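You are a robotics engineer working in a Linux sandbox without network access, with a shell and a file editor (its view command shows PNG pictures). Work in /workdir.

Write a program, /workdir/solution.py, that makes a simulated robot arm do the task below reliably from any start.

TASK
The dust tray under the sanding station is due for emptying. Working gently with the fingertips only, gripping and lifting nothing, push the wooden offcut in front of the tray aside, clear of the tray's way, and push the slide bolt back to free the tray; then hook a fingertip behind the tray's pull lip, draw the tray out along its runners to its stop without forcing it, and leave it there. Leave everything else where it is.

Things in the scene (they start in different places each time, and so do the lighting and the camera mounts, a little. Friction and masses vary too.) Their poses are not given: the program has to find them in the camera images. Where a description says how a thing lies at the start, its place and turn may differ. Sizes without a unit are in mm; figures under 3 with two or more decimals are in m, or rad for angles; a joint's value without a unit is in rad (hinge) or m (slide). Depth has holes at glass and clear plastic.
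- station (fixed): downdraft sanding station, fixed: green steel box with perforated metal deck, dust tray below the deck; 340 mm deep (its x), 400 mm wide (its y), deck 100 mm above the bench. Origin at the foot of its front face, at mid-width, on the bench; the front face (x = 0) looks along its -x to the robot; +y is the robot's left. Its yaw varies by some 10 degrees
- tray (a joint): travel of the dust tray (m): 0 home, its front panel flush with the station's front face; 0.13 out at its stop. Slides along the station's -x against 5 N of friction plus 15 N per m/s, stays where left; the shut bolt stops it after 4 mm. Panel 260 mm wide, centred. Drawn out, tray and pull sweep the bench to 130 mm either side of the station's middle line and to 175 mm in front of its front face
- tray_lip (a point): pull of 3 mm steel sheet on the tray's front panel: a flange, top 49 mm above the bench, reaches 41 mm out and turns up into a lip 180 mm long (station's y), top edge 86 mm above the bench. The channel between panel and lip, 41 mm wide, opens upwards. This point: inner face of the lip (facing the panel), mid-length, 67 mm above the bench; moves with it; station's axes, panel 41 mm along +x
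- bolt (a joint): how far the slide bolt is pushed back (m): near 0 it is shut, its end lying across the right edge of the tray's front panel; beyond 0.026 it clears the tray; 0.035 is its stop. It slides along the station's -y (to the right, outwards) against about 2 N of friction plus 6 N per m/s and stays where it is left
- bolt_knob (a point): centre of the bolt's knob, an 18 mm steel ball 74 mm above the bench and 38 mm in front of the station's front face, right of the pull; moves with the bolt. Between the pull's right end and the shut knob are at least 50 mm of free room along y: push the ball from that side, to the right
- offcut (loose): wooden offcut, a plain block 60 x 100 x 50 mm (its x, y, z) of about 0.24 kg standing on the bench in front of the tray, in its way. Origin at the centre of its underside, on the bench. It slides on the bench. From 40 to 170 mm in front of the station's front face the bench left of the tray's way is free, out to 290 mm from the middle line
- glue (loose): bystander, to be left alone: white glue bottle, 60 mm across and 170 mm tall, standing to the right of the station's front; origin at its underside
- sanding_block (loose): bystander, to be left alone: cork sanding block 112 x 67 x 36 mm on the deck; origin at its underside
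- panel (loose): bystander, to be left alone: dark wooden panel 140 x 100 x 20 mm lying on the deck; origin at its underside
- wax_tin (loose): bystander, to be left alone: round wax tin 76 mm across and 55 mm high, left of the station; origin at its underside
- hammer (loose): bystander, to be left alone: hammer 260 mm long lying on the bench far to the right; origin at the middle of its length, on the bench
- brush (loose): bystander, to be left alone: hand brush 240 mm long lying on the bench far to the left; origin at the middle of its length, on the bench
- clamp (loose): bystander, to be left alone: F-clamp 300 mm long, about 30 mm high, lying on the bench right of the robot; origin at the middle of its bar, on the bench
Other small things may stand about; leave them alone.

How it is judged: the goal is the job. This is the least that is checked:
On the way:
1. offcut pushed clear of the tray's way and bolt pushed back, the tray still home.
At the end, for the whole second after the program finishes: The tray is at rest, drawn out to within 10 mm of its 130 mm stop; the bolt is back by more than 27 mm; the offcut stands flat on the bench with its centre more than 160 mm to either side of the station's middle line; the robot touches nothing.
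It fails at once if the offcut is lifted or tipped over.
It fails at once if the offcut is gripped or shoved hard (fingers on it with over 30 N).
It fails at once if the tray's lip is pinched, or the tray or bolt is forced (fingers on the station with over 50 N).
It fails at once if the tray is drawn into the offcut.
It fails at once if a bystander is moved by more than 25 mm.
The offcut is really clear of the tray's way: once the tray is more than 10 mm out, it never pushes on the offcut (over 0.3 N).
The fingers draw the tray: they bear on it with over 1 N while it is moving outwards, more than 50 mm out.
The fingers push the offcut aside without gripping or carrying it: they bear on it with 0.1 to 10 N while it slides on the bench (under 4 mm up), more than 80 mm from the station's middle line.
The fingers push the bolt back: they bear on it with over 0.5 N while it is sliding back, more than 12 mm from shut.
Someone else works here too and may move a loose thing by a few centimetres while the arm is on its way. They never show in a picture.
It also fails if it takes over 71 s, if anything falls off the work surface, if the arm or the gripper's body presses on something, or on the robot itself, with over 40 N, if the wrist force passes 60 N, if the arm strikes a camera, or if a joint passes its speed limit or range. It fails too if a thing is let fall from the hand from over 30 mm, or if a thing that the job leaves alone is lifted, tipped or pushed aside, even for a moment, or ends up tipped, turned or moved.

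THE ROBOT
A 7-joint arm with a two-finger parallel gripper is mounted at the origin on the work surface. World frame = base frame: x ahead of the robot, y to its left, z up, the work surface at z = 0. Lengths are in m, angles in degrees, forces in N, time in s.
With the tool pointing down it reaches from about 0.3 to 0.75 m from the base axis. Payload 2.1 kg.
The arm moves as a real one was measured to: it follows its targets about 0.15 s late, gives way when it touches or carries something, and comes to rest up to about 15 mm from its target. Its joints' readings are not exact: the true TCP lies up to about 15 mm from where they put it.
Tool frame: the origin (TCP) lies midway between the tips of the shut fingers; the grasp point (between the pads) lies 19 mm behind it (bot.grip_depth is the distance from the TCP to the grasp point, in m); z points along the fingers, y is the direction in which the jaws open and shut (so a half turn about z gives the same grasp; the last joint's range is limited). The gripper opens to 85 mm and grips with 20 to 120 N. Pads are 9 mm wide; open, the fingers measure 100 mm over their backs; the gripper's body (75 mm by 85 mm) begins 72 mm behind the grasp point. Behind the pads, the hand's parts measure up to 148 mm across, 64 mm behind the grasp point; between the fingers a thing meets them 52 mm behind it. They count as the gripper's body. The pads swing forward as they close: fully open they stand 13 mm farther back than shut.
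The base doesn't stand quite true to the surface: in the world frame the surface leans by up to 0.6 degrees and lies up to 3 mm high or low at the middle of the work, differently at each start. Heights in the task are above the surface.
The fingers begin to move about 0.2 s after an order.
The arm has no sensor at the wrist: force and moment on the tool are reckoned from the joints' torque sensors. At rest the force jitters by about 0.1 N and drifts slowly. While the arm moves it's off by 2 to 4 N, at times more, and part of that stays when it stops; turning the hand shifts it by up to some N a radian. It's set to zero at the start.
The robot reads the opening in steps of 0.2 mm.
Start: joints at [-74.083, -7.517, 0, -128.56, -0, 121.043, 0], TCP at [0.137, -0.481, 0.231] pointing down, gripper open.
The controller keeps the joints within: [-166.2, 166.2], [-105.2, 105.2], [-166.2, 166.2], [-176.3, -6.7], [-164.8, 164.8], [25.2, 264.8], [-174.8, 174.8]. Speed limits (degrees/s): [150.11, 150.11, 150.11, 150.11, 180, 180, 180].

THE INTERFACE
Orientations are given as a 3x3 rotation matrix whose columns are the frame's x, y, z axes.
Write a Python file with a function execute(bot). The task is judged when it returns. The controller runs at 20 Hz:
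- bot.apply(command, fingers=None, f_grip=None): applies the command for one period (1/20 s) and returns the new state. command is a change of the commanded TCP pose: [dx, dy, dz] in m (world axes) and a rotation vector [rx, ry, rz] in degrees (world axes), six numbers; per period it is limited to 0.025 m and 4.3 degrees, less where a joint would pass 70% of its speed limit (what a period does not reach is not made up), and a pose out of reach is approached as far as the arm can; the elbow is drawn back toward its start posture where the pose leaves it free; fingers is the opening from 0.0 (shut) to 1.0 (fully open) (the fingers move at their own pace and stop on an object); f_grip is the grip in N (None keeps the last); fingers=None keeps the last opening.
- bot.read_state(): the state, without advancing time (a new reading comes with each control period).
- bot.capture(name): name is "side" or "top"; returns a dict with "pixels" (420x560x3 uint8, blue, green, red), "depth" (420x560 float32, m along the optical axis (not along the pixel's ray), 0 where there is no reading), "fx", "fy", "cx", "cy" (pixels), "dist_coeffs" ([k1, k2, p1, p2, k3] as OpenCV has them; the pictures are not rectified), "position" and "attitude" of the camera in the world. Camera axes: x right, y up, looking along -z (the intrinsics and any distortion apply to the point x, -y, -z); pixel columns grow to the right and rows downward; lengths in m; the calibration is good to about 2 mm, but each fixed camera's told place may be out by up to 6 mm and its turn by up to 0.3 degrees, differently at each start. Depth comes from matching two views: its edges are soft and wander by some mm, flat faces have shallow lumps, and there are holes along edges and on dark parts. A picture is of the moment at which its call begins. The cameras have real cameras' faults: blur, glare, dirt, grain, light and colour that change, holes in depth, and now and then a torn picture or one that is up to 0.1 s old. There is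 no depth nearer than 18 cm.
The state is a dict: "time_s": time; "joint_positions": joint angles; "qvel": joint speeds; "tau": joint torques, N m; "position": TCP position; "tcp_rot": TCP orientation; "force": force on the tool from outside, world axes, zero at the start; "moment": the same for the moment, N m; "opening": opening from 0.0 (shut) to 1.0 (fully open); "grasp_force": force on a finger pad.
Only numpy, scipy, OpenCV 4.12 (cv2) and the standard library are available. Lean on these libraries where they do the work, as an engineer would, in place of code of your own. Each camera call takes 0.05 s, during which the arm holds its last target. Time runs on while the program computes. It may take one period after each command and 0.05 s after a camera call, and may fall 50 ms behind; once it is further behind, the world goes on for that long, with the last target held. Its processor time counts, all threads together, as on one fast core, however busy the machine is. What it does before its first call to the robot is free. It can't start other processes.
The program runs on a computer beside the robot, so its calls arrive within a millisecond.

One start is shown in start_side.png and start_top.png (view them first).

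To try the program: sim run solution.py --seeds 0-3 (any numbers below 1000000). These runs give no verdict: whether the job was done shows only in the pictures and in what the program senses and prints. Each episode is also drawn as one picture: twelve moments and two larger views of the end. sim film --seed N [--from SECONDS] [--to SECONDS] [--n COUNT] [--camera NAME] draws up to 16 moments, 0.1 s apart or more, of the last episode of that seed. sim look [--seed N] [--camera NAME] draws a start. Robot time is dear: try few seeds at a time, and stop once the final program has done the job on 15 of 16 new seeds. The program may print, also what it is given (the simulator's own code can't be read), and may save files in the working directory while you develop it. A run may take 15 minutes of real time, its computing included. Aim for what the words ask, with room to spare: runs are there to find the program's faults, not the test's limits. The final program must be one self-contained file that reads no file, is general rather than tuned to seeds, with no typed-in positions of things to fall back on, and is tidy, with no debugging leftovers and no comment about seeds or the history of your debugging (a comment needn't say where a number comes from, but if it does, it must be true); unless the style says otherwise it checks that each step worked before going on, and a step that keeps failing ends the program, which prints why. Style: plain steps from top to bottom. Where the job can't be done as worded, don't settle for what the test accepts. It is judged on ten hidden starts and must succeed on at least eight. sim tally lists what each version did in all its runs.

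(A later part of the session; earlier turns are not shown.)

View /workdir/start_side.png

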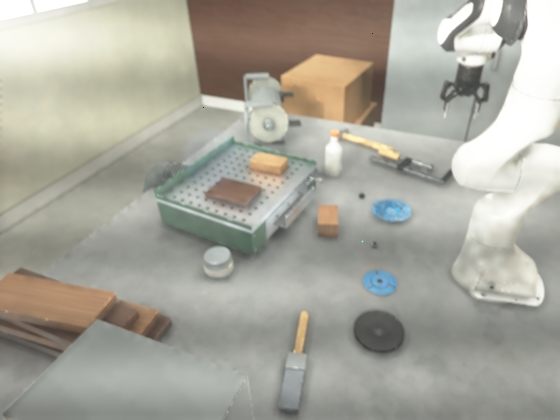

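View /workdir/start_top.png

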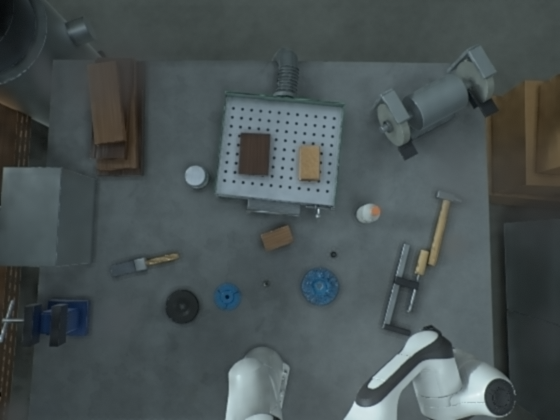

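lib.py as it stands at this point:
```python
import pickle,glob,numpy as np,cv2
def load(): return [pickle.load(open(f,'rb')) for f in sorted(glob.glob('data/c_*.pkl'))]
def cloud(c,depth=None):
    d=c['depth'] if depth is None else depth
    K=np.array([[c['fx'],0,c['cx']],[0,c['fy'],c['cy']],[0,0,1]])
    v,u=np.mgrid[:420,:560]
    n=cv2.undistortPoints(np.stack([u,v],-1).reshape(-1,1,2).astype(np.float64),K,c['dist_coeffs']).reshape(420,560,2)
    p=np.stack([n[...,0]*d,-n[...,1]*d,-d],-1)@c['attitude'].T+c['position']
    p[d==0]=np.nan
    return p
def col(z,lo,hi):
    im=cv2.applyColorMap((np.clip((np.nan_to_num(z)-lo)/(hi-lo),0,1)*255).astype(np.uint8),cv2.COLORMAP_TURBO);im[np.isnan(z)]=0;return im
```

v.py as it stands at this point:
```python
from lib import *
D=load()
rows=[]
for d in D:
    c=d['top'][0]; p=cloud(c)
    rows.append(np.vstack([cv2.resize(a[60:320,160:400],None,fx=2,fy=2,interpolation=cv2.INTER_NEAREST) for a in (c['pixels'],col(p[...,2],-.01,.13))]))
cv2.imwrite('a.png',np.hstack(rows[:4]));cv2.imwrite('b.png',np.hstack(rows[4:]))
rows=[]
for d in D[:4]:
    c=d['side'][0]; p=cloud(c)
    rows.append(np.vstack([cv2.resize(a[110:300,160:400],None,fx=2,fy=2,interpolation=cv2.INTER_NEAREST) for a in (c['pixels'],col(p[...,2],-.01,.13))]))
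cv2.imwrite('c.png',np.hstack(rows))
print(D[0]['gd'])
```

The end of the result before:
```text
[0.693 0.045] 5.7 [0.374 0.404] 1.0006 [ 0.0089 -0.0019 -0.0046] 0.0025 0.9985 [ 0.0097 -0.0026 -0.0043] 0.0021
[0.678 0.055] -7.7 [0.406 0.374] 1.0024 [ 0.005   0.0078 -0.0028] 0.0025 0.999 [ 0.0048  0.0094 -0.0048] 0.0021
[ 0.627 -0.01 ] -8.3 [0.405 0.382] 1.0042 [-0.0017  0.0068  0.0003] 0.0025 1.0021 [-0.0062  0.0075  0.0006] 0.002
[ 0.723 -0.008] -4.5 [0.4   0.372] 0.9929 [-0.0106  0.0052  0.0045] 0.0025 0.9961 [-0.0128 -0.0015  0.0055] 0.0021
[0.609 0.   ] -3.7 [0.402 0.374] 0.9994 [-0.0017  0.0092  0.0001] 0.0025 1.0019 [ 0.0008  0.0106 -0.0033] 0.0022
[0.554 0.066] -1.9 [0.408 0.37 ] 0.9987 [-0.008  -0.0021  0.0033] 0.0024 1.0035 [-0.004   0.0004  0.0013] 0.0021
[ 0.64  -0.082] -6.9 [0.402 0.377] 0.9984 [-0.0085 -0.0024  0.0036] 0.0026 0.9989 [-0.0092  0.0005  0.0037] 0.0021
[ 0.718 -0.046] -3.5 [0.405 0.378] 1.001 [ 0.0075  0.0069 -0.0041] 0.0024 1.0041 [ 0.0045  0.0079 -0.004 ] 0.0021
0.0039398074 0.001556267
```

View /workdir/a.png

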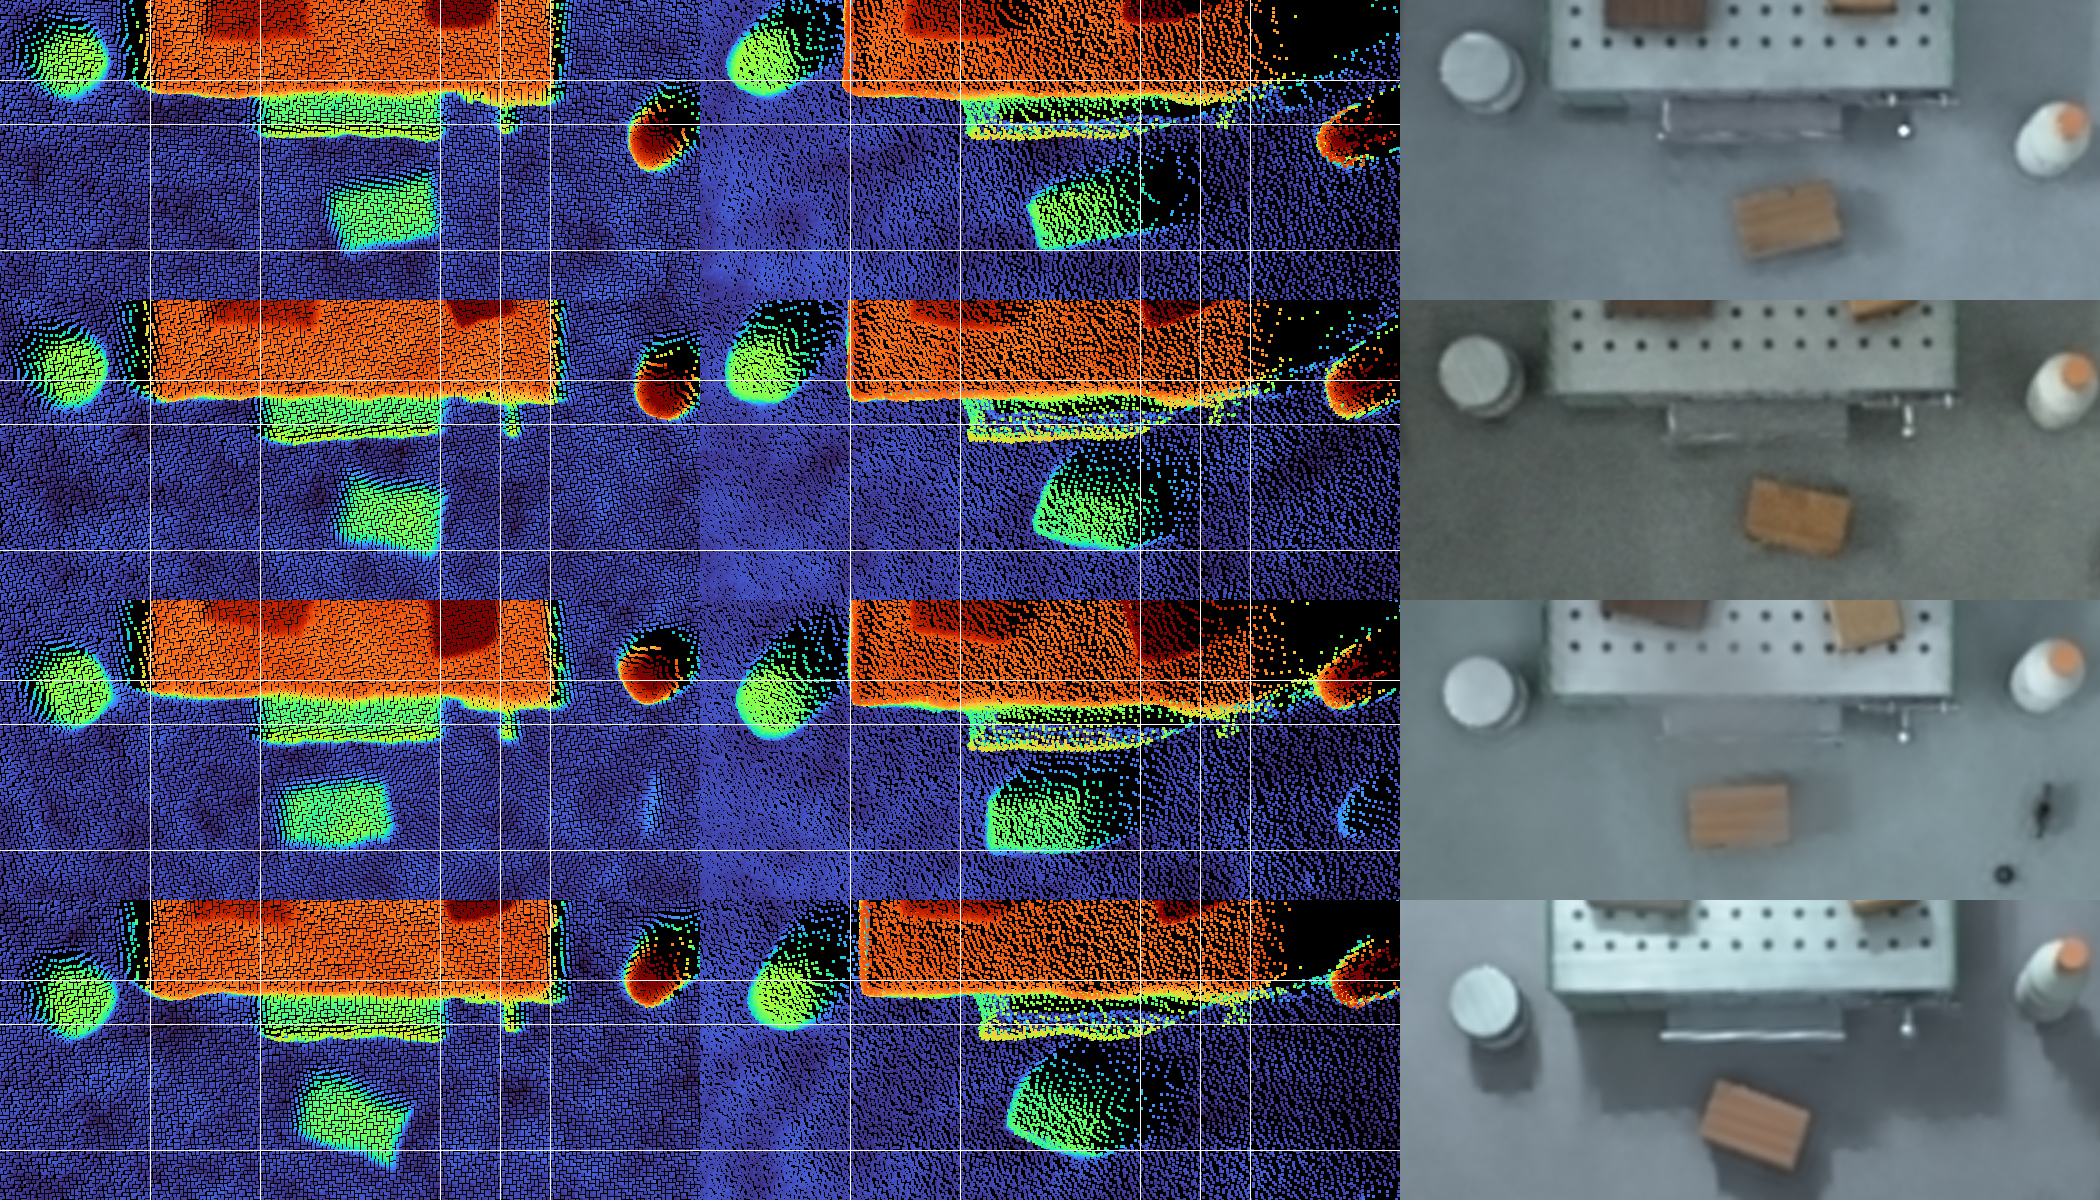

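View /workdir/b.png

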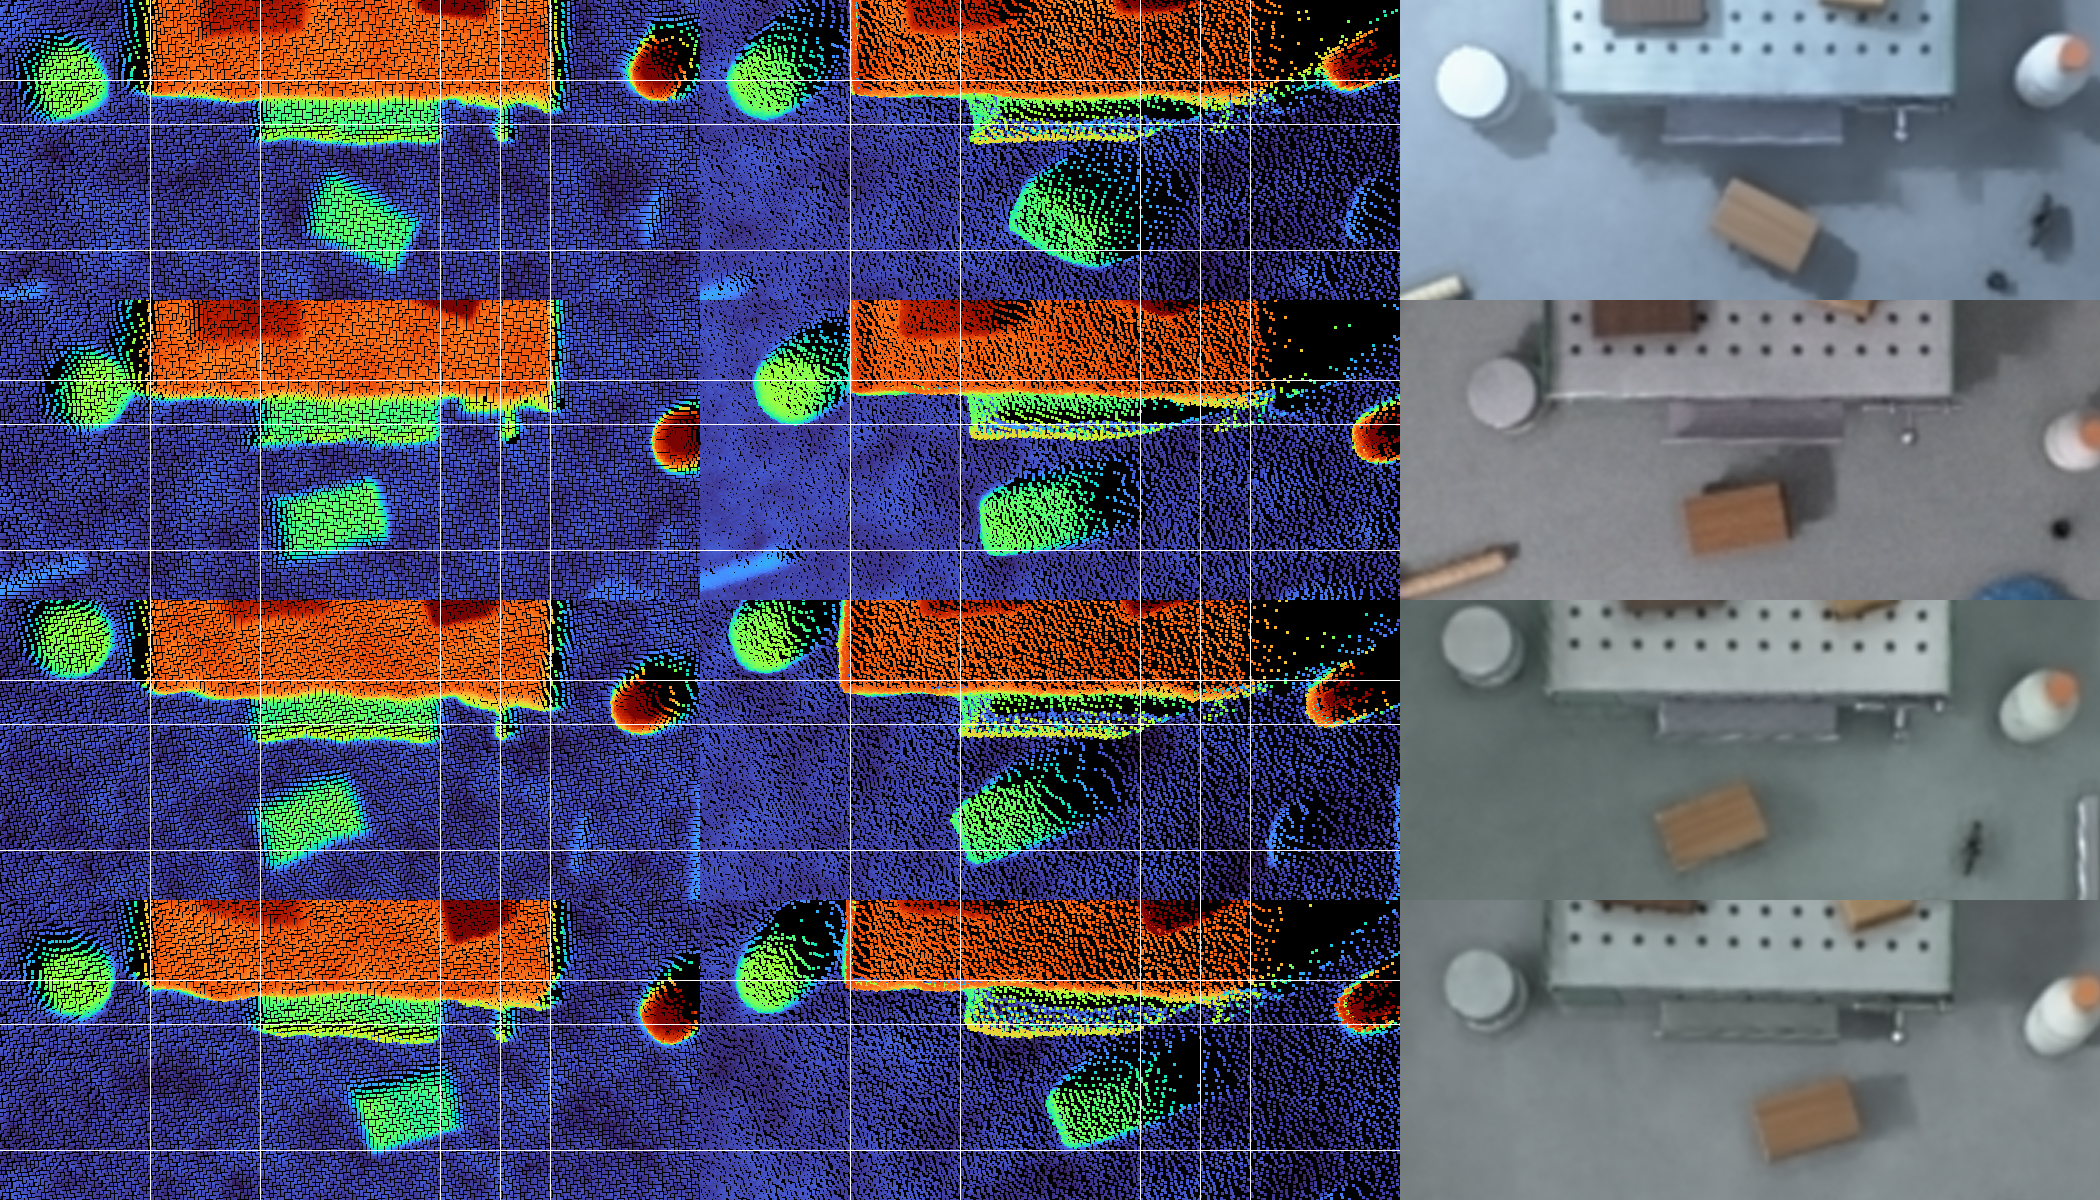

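```bash
cd /workdir; cat > exp1.py <<'E'
import pickle, numpy as np
from scipy.spatial.transform import Rotation as Rot
def execute(bot):
    log=[];caps=[]
    s=bot.read_state(); cmd=s['position'].copy(); R=s['tcp_rot'].copy()
    def step(d,r=(0,0,0),tag=''):
        nonlocal cmd,s
        s=bot.apply([*d,*r],fingers=0.0); cmd=cmd+d
        log.append((tag,cmd.copy(),s))
    def move(p,T,Rg=None,tag='',hold=10):
        nonlocal R
        n=int(T*20); p0=cmd.copy(); rv=np.zeros(3) if Rg is None else Rot.from_matrix(Rg@R.T).as_rotvec(degrees=True)
        u=np.linspace(0,1,n+1); u=np.diff(u*u*(3-2*u))
        for k in u: step((np.array(p)-p0)*k,rv*k,tag)
        if Rg is not None: R=Rg
        for i in range(hold): step(np.zeros(3),tag=tag+'_h')
    D=np.diag([1.,-1,-1])
    move([.47,0.0,.22],3,D,'go')
    move([.42,0.22,.12],2,None,'go2')
    caps.append([s,bot.capture('side'),bot.capture('top')])
    move([.42,0.22,.035],1,None,'go3')
    f0=s['force'].copy()
    for i in range(100):
        step(np.array([0,0,-.001]),tag='down')
        if s['force'][2]-f0[2]>12: break
    for i in range(10): step(np.zeros(3),tag='press')
    move([.42,0.22,.08],1,None,'up')
    for d in ([.001,0,0],[-.001,0,0],[0,-.001,0],[0,.001,0]):
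        for i in range(40): step(np.array(d),tag='slow')
        for i in range(8): step(np.zeros(3),tag='slow_h')
    move([.3,0.5,.42],3,None,'show')
    caps.append([s,bot.capture('side'),bot.capture('top')])
    move([.3,0.5,.42],1.5,Rot.from_euler('z',90,degrees=True).as_matrix()@D,'show2')
    caps.append([s,bot.capture('side'),bot.capture('top')])
    pickle.dump((log,caps),open('/workdir/data/e1.pkl','wb'))
E
sim run exp1.py --seeds 1; ls pics
cat > v.py <<'E'
from lib import *
np.set_printoptions(precision=1,suppress=True,linewidth=200)
log,caps=pickle.load(open('data/e1.pkl','rb'))
for i,(t,c,s) in enumerate(log):
    if i%4==0 or t in('press',) or (t=='down' and i%2==0): print(i,t,c*1000,(s['position']-c)*1000,s['force'],np.degrees(s['tcp_rot'][:2,2]))
cv2.imwrite('a.png',np.vstack([np.hstack([c[k]['pixels'] for c in caps]) for k in (1,2)]))
E
python3 v.py
```

View /workdir/a.png

```text
seed 1: ran (27.9 s)
  peaks (forces smoothed over 0.04 s; joint_speed as a share of its limit): {'wrist_N': 12.42, 'joint_speed': 0.47}
seed 1 drawn, picture: /workdir/pics/film_9_1.png
1 run
film_9_1.png
0 go [ 137.4 -480.3  230.3] [-0.3 -0.4  0. ] [-0.1 -0.   0.1] [-0.   0.1]
4 go [ 143.6 -471.3  230.1] [-6.4 -9.3  0.1] [-0.8 -0.3 -0.2] [-0.   0.1]
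8 go [ 157.3 -451.5  229.7] [-11.6 -21.6  -2.9] [-1.  -0.6  0.8] [-0.2  0.5]
12 go [ 177.2 -422.8  229.1] [-13.6 -29.4  -3.8] [-0.2 -0.1 -0.3] [-0.6  0.8]
16 go [ 202.1 -386.8  228.3] [-17.3 -34.2  -2.5] [-0.3 -1.3  0.6] [-1.   0.6]
20 go [ 230.9 -345.3  227.4] [-19. -37.  -2.] [ 0.1 -1.  -0.3] [-1.1  0.5]
24 go [ 262.3 -299.9  226.4] [-19.6 -39.   -1.8] [ 0.6 -0.1  0.5] [-1.   0.3]
28 go [ 295.2 -252.4  225.4] [-19.9 -39.5  -1.5] [ 1.1  1.  -0.4] [-0.9 -0. ]
32 go [ 328.4 -204.4  224.4] [-20.1 -38.5  -0.9] [ 0.9  1.3 -0.3] [-0.7 -0.4]
36 go [ 360.7 -157.8  223.4] [-21.  -35.8  -0.4] [1.8 2.2 0.4] [-0.5 -0.6]
40 go [ 391.  -114.1  222.4] [-26.8 -31.1  -0.5] [ 1.9  2.2 -1. ] [-0.6 -0.8]
44 go [418.  -75.1 221.6] [-28.1 -27.8   2.8] [2.  4.8 0. ] [-0.2 -1.2]
48 go [440.5 -42.5 220.9] [-24.6 -22.7   2.5] [ 1.6  3.8 -0.5] [ 0.1 -0.9]
52 go [457.5 -18.1 220.4] [-19.4 -14.7   1.4] [1.3 4.  0.4] [0.2 0. ]
56 go [467.6  -3.5 220.1] [-14.   -7.4   0.8] [1.2 4.2 0.5] [0.1 0.3]
60 go_h [470.   0. 220.] [-7.5  1.  -0.3] [1.9 5.2 0.5] [-0.1  0.3]
64 go_h [470.   0. 220.] [-5.5  1.5 -0.9] [ 1.7  5.7 -0.3] [-0.2  0.3]
68 go_h [470.   0. 220.] [-5.4  0.7 -0.2] [0.7 6.4 0.2] [-0.2  0.4]
72 go2 [469.2   3.5 218.4] [-4.6 -2.3  1.7] [ 1.6  6.2 -0.6] [-0.2  0.4]
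76 go2 [465.9  17.9 211.9] [ -1.8 -10.6   6.5] [1.9 4.2 0.2] [-0.4  0.6]
80 go2 [460.7  40.8 201.5] [  0.4 -15.5  10. ] [2.2 4.4 0.6] [-0.9  0.7]
84 go2 [454.2  69.6 188.4] [  0.8 -19.9  11.1] [1.7 4.1 0.8] [-1.1  0.6]
88 go2 [446.9 101.8 173.7] [  0.8 -22.5  12.4] [2.3 3.3 0.3] [-1.1  0.4]
92 go2 [439.4 134.6 158.8] [  0.2 -22.6  12.8] [2.  4.1 0.5] [-1.   0.3]
96 go2 [432.4 165.4 144.8] [ -0.7 -20.8  12.4] [2.7 3.3 1.4] [-1.   0.4]
100 go2 [426.5 191.6 132.9] [ -1.7 -17.8  10.9] [1.6 5.  0.7] [-0.9  0.4]
104 go2 [422.1 210.5 124.3] [ -3.5 -13.5   7.5] [1.8 5.4 0.4] [-0.9  0.3]
108 go2 [420.1 219.6 120.2] [-6.  -6.9  3.1] [1.5 3.9 0.8] [-0.7  0.2]
112 go2_h [420. 220. 120.] [-7.4 -1.2  0.2] [0.9 4.9 0.2] [-0.6  0.2]
116 go2_h [420. 220. 120.] [-5.9 -2.6  0.8] [1.  5.  0.3] [-0.6  0.2]
120 go3 [420.  220.  119.4] [-6.  -2.1  1.7] [0.7 5.4 0.1] [-0.6  0.2]
124 go3 [420.  220.  106.7] [-6.1 -2.2 13. ] [0.1 5.3 0.5] [-0.6  0.2]
128 go3 [420.  220.   83.9] [-5.3 -1.9 22.8] [2.7 7.2 2.1] [-0.8  0.1]
132 go3 [420.  220.   58.9] [-5.9 -2.2 21.3] [1.8 5.6 1.3] [-1.   0.1]
136 go3 [420.  220.   40.2] [-5.6 -1.9 14.6] [1.8 6.4 2.2] [-1.1  0.1]
140 go3_h [420. 220.  35.] [-5.2 -1.5  2.5] [1.6 5.9 0.9] [-1.2  0.1]
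144 go3_h [420. 220.  35.] [-4.7 -1.2 -1.2] [0.9 5.2 1.4] [-1.   0.2]
148 go3_h [420. 220.  35.] [-4.4 -1.2 -1.3] [0.5 5.5 1.5] [-0.9  0.1]
150 down [420. 220.  34.] [-4.3 -1.4 -0.4] [1.  5.5 1.4] [-0.9  0. ]
152 down [420. 220.  32.] [-4.2 -1.6  1.5] [1.4 5.5 1.9] [-0.9 -0. ]
154 down [420. 220.  30.] [-4.  -1.8  3.5] [1.3 6.  1.8] [-0.9 -0.1]
156 down [420. 220.  28.] [-3.9 -1.9  5.2] [1.8 5.3 2. ] [-0.8 -0.1]
158 down [420. 220.  26.] [-4.  -1.9  5.7] [1.5 5.7 2.3] [-0.8 -0.1]
160 down [420. 220.  24.] [-4.  -2.   5.5] [2.1 6.6 2.4] [-0.9 -0.1]
162 down [420. 220.  22.] [-4.2 -2.   5. ] [1.3 6.7 1.6] [-0.9 -0.1]
164 down [420. 220.  20.] [-4.2 -2.   4.8] [1.4 5.2 1.6] [-0.9 -0.1]
166 down [420. 220.  18.] [-4.2 -2.   4.7] [1.6 6.1 0.9] [-0.9 -0.1]
168 down [420. 220.  16.] [-4.3 -2.1  4.8] [1.4 6.  2.1] [-0.9 -0.1]
170 down [420. 220.  14.] [-4.3 -2.1  4.9] [1.4 5.9 1.7] [-0.9 -0.1]
172 down [420. 220.  12.] [-4.4 -2.1  4.9] [1.7 6.3 1.7] [-0.8 -0.1]
174 down [420. 220.  10.] [-4.4 -2.2  4.9] [1.5 6.3 2.3] [-0.8 -0.1]
176 down [420. 220.   8.] [-4.5 -2.2  4.9] [1.3 6.1 1.4] [-0.8 -0.1]
178 down [420. 220.   6.] [-4.5 -2.3  4.9] [2.2 6.1 1.3] [-0.8 -0.1]
180 down [420. 220.   4.] [-4.6 -2.4  4.9] [2.3 4.9 2.2] [-0.8 -0.1]
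182 down [420. 220.   2.] [-4.7 -2.4  5. ] [2.1 6.1 1.8] [-0.8 -0.1]
184 press [420. 220.   1.] [-4.6 -2.3  5.1] [-1.9  4.6 10.3] [-0.8 -0.2]
185 press [420. 220.   1.] [-4.6 -2.3  5.1] [-2.3  4.6 10.3] [-0.8 -0.2]
186 press [420. 220.   1.] [-4.6 -2.4  5.1] [-2.6  4.7  9.9] [-0.8 -0.2]
187 press [420. 220.   1.] [-4.6 -2.4  5.1] [-2.4  4.5 11.2] [-0.7 -0.2]
188 press [420. 220.   1.] [-4.6 -2.3  5.1] [-2.4  4.6 12.5] [-0.7 -0.2]
189 press [420. 220.   1.] [-4.6 -2.4  5. ] [-2.6  4.6 12.6] [-0.7 -0.2]
190 press [420. 220.   1.] [-4.6 -2.3  5.1] [-2.7  4.6 13. ] [-0.7 -0.3]
191 press [420. 220.   1.] [-4.6 -2.3  5.1] [-2.7  4.8 13.1] [-0.7 -0.3]
192 press [420. 220.   1.] [-4.6 -2.3  5.1] [-2.8  4.8 13.3] [-0.7 -0.3]
193 press [420. 220.   1.] [-4.6 -2.3  5.1] [-3.2  4.7 13.2] [-0.7 -0.3]
196 up [420.  220.    5.8] [-4.6 -2.3  0.3] [-3.1  4.8 11.6] [-0.7 -0.3]
200 up [420.  220.   23.3] [ -3.6  -2.1 -16.3] [1.5 6.  0.6] [-0.5 -0.3]
204 up [420.  220.   46.4] [  5.6   1.1 -25.9] [ 1.3  4.9 -1.5] [0.9 0.2]
208 up [420.  220.   67.7] [  8.    2.  -21.7] [ 1.5  5.7 -2.1] [1.4 0.3]
212 up [420.  220.   79.4] [  7.3   1.2 -10.6] [ 2.   5.4 -1.1] [1.5 0.1]
216 up_h [420. 220.  80.] [ 6.2  0.5 -1.7] [ 2.1  6.1 -1.7] [1.5 0. ]
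220 up_h [420. 220.  80.] [ 5.7  0.1 -1.7] [ 2.7  6.5 -2.1] [ 1.4 -0. ]
224 slow [421. 220.  80.] [ 4.7  0.1 -1.7] [ 2.8  6.3 -2. ] [ 1.4 -0. ]
228 slow [425. 220.  80.] [ 1.  -0.7 -1.8] [ 2.7  6.7 -1.2] [ 1.4 -0.1]
232 slow [429. 220.  80.] [-1.2 -2.1 -1.2] [ 1.3  6.8 -1.7] [ 1.5 -0. ]
236 slow [433. 220.  80.] [-1.5 -2.   0.7] [ 0.7  5.2 -0.7] [1.7 0.1]
240 slow [437. 220.  80.] [-1.6 -1.9  0.6] [0.5 5.2 0. ] [1.8 0.1]
244 slow [441. 220.  80.] [-1.5 -1.7  0.3] [0.1 5.  0.5] [1.8 0.1]
248 slow [445. 220.  80.] [-1.5 -1.6  0.3] [0.1 5.7 1.2] [1.8 0.1]
252 slow [449. 220.  80.] [-1.5 -1.6  0.4] [-1.1  6.1  0.8] [1.8 0.1]
256 slow [453. 220.  80.] [-1.6 -1.6  0.4] [0.1 5.9 0.2] [1.8 0.1]
260 slow [457. 220.  80.] [-1.6 -1.5  0.3] [-0.2  5.1  0.5] [1.8 0.1]
264 slow_h [460. 220.  80.] [-0.6 -1.4  0.4] [0.6 5.9 0.8] [1.8 0.1]
268 slow_h [460. 220.  80.] [ 1.8 -1.3 -0.1] [1.1 6.3 0.9] [1.7 0. ]
272 slow [459. 220.  80.] [ 2.7 -1.4 -0.4] [0.8 6.2 0.7] [1.7 0. ]
276 slow [455. 220.  80.] [ 6.1 -1.2 -0.6] [1.  6.1 0.1] [ 1.6 -0. ]
280 slow [451. 220.  80.] [ 8.3 -0.1 -1. ] [2.3 5.6 0.6] [ 1.4 -0.1]
284 slow [447. 220.  80.] [ 9.5  0.3 -2.6] [2.4 5.4 0.9] [ 1.2 -0.2]
288 slow [443. 220.  80.] [10.   0.3 -4.6] [2.9 6.2 0.2] [ 0.9 -0.4]
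292 slow [439. 220.  80.] [10.2  0.4 -5.1] [3.7 5.8 0.2] [ 0.8 -0.4]
296 slow [435. 220.  80.] [ 9.7  0.  -4.6] [2.8 6.4 0.1] [ 0.7 -0.5]
300 slow [431. 220.  80.] [ 9.2 -0.4 -4.4] [2.7 4.8 0.3] [ 0.5 -0.5]
304 slow [427. 220.  80.] [ 8.8 -0.6 -4.3] [ 3.8  5.6 -0.4] [ 0.4 -0.6]
308 slow [423. 220.  80.] [ 8.4 -0.9 -4.3] [ 3.3  5.9 -0.8] [ 0.3 -0.6]
312 slow_h [420. 220.  80.] [ 7.  -1.2 -4.1] [ 2.5  6.6 -0.3] [ 0.2 -0.6]
316 slow_h [420. 220.  80.] [ 4.3 -1.5 -3.7] [ 2.   6.2 -0.8] [ 0.1 -0.6]
320 slow [420. 219.  80.] [ 4.3 -0.4 -3.4] [ 1.9  5.8 -0.5] [ 0.1 -0.6]
324 slow [420. 215.  80.] [ 3.8  2.8 -3.7] [ 1.9  5.9 -0.4] [ 0.1 -0.7]
328 slow [420. 211.  80.] [ 3.5  3.  -4. ] [1.7 7.5 0.3] [ 0.  -0.7]
332 slow [420. 207.  80.] [ 3.1  3.2 -3.8] [1.2 7.5 0.4] [-0.  -0.8]
336 slow [420. 203.  80.] [ 2.6  3.6 -3.7] [ 1.2  7.4 -0.3] [-0.1 -0.8]
340 slow [420. 199.  80.] [ 2.2  4.  -3.7] [1.7 8.3 0.4] [-0.1 -0.9]
344 slow [420. 195.  80.] [ 2.   3.9 -3.6] [ 2.5  7.5 -1. ] [-0.2 -0.9]
348 slow [420. 191.  80.] [ 1.8  3.6 -3.6] [ 1.7  7.6 -0.2] [-0.2 -0.9]
352 slow [420. 187.  80.] [ 1.7  3.5 -3.5] [ 2.   8.5 -0.4] [-0.3 -0.9]
356 slow [420. 183.  80.] [ 1.5  3.4 -3.5] [ 1.5  7.9 -0.1] [-0.3 -1. ]
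360 slow_h [420. 180.  80.] [ 1.3  2.4 -3.4] [2.3 6.8 0.4] [-0.4 -1. ]
364 slow_h [420. 180.  80.] [ 1.1 -0.  -3.2] [2.2 6.3 0.4] [-0.4 -1. ]
368 slow [420. 181.  80.] [ 1.1 -1.  -3.1] [1.8 6.4 0.1] [-0.4 -1. ]
372 slow [420. 185.  80.] [ 1.1 -5.  -3. ] [2.  6.1 0.2] [-0.4 -1. ]
376 slow [420. 189.  80.] [ 0.1 -6.8 -3.1] [ 2.7  4.1 -0.1] [-0.4 -1. ]
380 slow [420. 193.  80.] [-1.3 -7.6 -3.1] [ 2.1  4.  -0.1] [-0.4 -1. ]
384 slow [420. 197.  80.] [-2.  -8.6 -2.7] [ 3.4  4.5 -0.6] [-0.3 -0.9]
388 slow [420. 201.  80.] [-2.  -8.7 -1.7] [ 2.3  3.8 -0.7] [-0.2 -0.8]
392 slow [420. 205.  80.] [-2.3 -8.9 -0.8] [ 1.1  3.5 -1. ] [-0.1 -0.7]
396 slow [420. 209.  80.] [-2.5 -9.1  0.1] [ 1.9  3.9 -0.5] [ 0.  -0.7]
400 slow [420. 213.  80.] [-2.8 -9.1  1.1] [ 1.7  4.4 -1. ] [ 0.2 -0.6]
404 slow [420. 217.  80.] [-2.8 -9.2  1.4] [ 1.5  4.6 -1.2] [ 0.2 -0.5]
408 slow_h [420. 220.  80.] [-2.6 -8.1  1.2] [2.5 3.7 0.3] [ 0.3 -0.5]
412 slow_h [420. 220.  80.] [-2.3 -5.6  0.9] [1.4 3.  1.2] [ 0.3 -0.5]
416 show [419.9 220.2  80.3] [-2.2 -5.8  0.5] [1.3 2.9 0.9] [ 0.3 -0.5]
420 show [417.6 225.5  86.7] [  0.5 -10.3  -5.4] [ 1.8  2.6 -0.7] [ 0.3 -0.5]
424 show [412.7 237.  100.7] [  7.3 -12.3 -15.1] [ 1.2  3.7 -1.2] [ 0.9 -0.2]
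428 show [405.5 253.7 121. ] [ 12.5 -12.5 -22.6] [ 3.1  5.1 -1.2] [1.4 0.2]
432 show [396.6 274.7 146.4] [ 14.1 -14.5 -24.4] [ 2.8  4.7 -1.3] [1.5 0.3]
436 show [386.2 298.9 175.8] [ 14.5 -16.3 -25.7] [ 2.   3.9 -2.4] [1.7 0.3]
440 show [374.9 325.3 207.9] [ 14.8 -17.6 -27. ] [ 2.6  5.1 -0.7] [1.8 0.5]
444 show [363.  353.  241.5] [ 14.7 -18.3 -27.4] [ 2.   4.8 -0.5] [1.9 0.6]
448 show [351.  380.9 275.4] [ 14.2 -18.4 -26.9] [ 2.1  4.8 -1.4] [2.  0.7]
452 show [339.4 408.1 308.4] [ 12.6 -19.1 -24.7] [ 3.   5.  -1.4] [2.2 0.9]
456 show [328.5 433.5 339.3] [  9.8 -19.6 -21. ] [ 2.2  5.8 -0.1] [2.4 1.3]
460 show [318.7 456.2 366.9] [  8.  -17.3 -19.3] [ 2.1  5.3 -1.4] [2.1 1.5]
464 show [310.6 475.2 389.9] [  5.9 -13.6 -17. ] [ 2.3  4.8 -0.7] [1.6 1.8]
468 show [304.5 489.5 407.2] [  3.1  -9.2 -13.1] [ 2.   5.3 -1.1] [1.1 1.9]
472 show [300.9 498.  417.5] [ 0.8 -4.4 -8.5] [ 2.   4.9 -1.1] [0.7 1.9]
476 show_h [300. 500. 420.] [-0.9  1.2 -3.1] [ 2.4  5.7 -1.3] [0.5 1.7]
480 show_h [300. 500. 420.] [-0.4  2.7 -2.4] [ 1.   5.1 -0.8] [0.3 1.4]
484 show_h [300. 500. 420.] [ 0.1  2.4 -2.6] [0.8 5.4 0.1] [0.3 1.3]
488 show2 [300. 500. 420.] [-0.   2.5 -2.4] [ 1.1  5.8 -0.5] [0.4 1.3]
492 show2 [300. 500. 420.] [-1.   3.1 -2.4] [2.2 4.4 0.2] [0.4 1.3]
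496 show2 [300. 500. 420.] [-0.6  2.9 -2.5] [ 0.8  6.  -0.4] [0.4 1.3]
500 show2 [300. 500. 420.] [-0.1  2.6 -2.4] [ 0.3  8.1 -0.1] [0.4 1.3]
504 show2 [300. 500. 420.] [-0.   2.5 -2.4] [-0.3  8.1 -0.4] [0.4 1.3]
508 show2 [300. 500. 420.] [ 0.1  2.4 -2.4] [-2.2  8.6 -0.5] [0.4 1.3]
512 show2 [300. 500. 420.] [ 0.2  2.4 -2.4] [-3.   8.5 -0.8] [0.4 1.3]
516 show2_h [300. 500. 420.] [ 0.2  2.4 -2.4] [-3.3  7.3 -0.5] [0.4 1.3]
520 show2_h [300. 500. 420.] [ 0.   2.5 -2.5] [-4.   8.6 -0.7] [0.5 1.2]
524 show2_h [300. 500. 420.] [-0.   2.6 -2.5] [-4.   8.  -0.5] [0.5 1.2]
```

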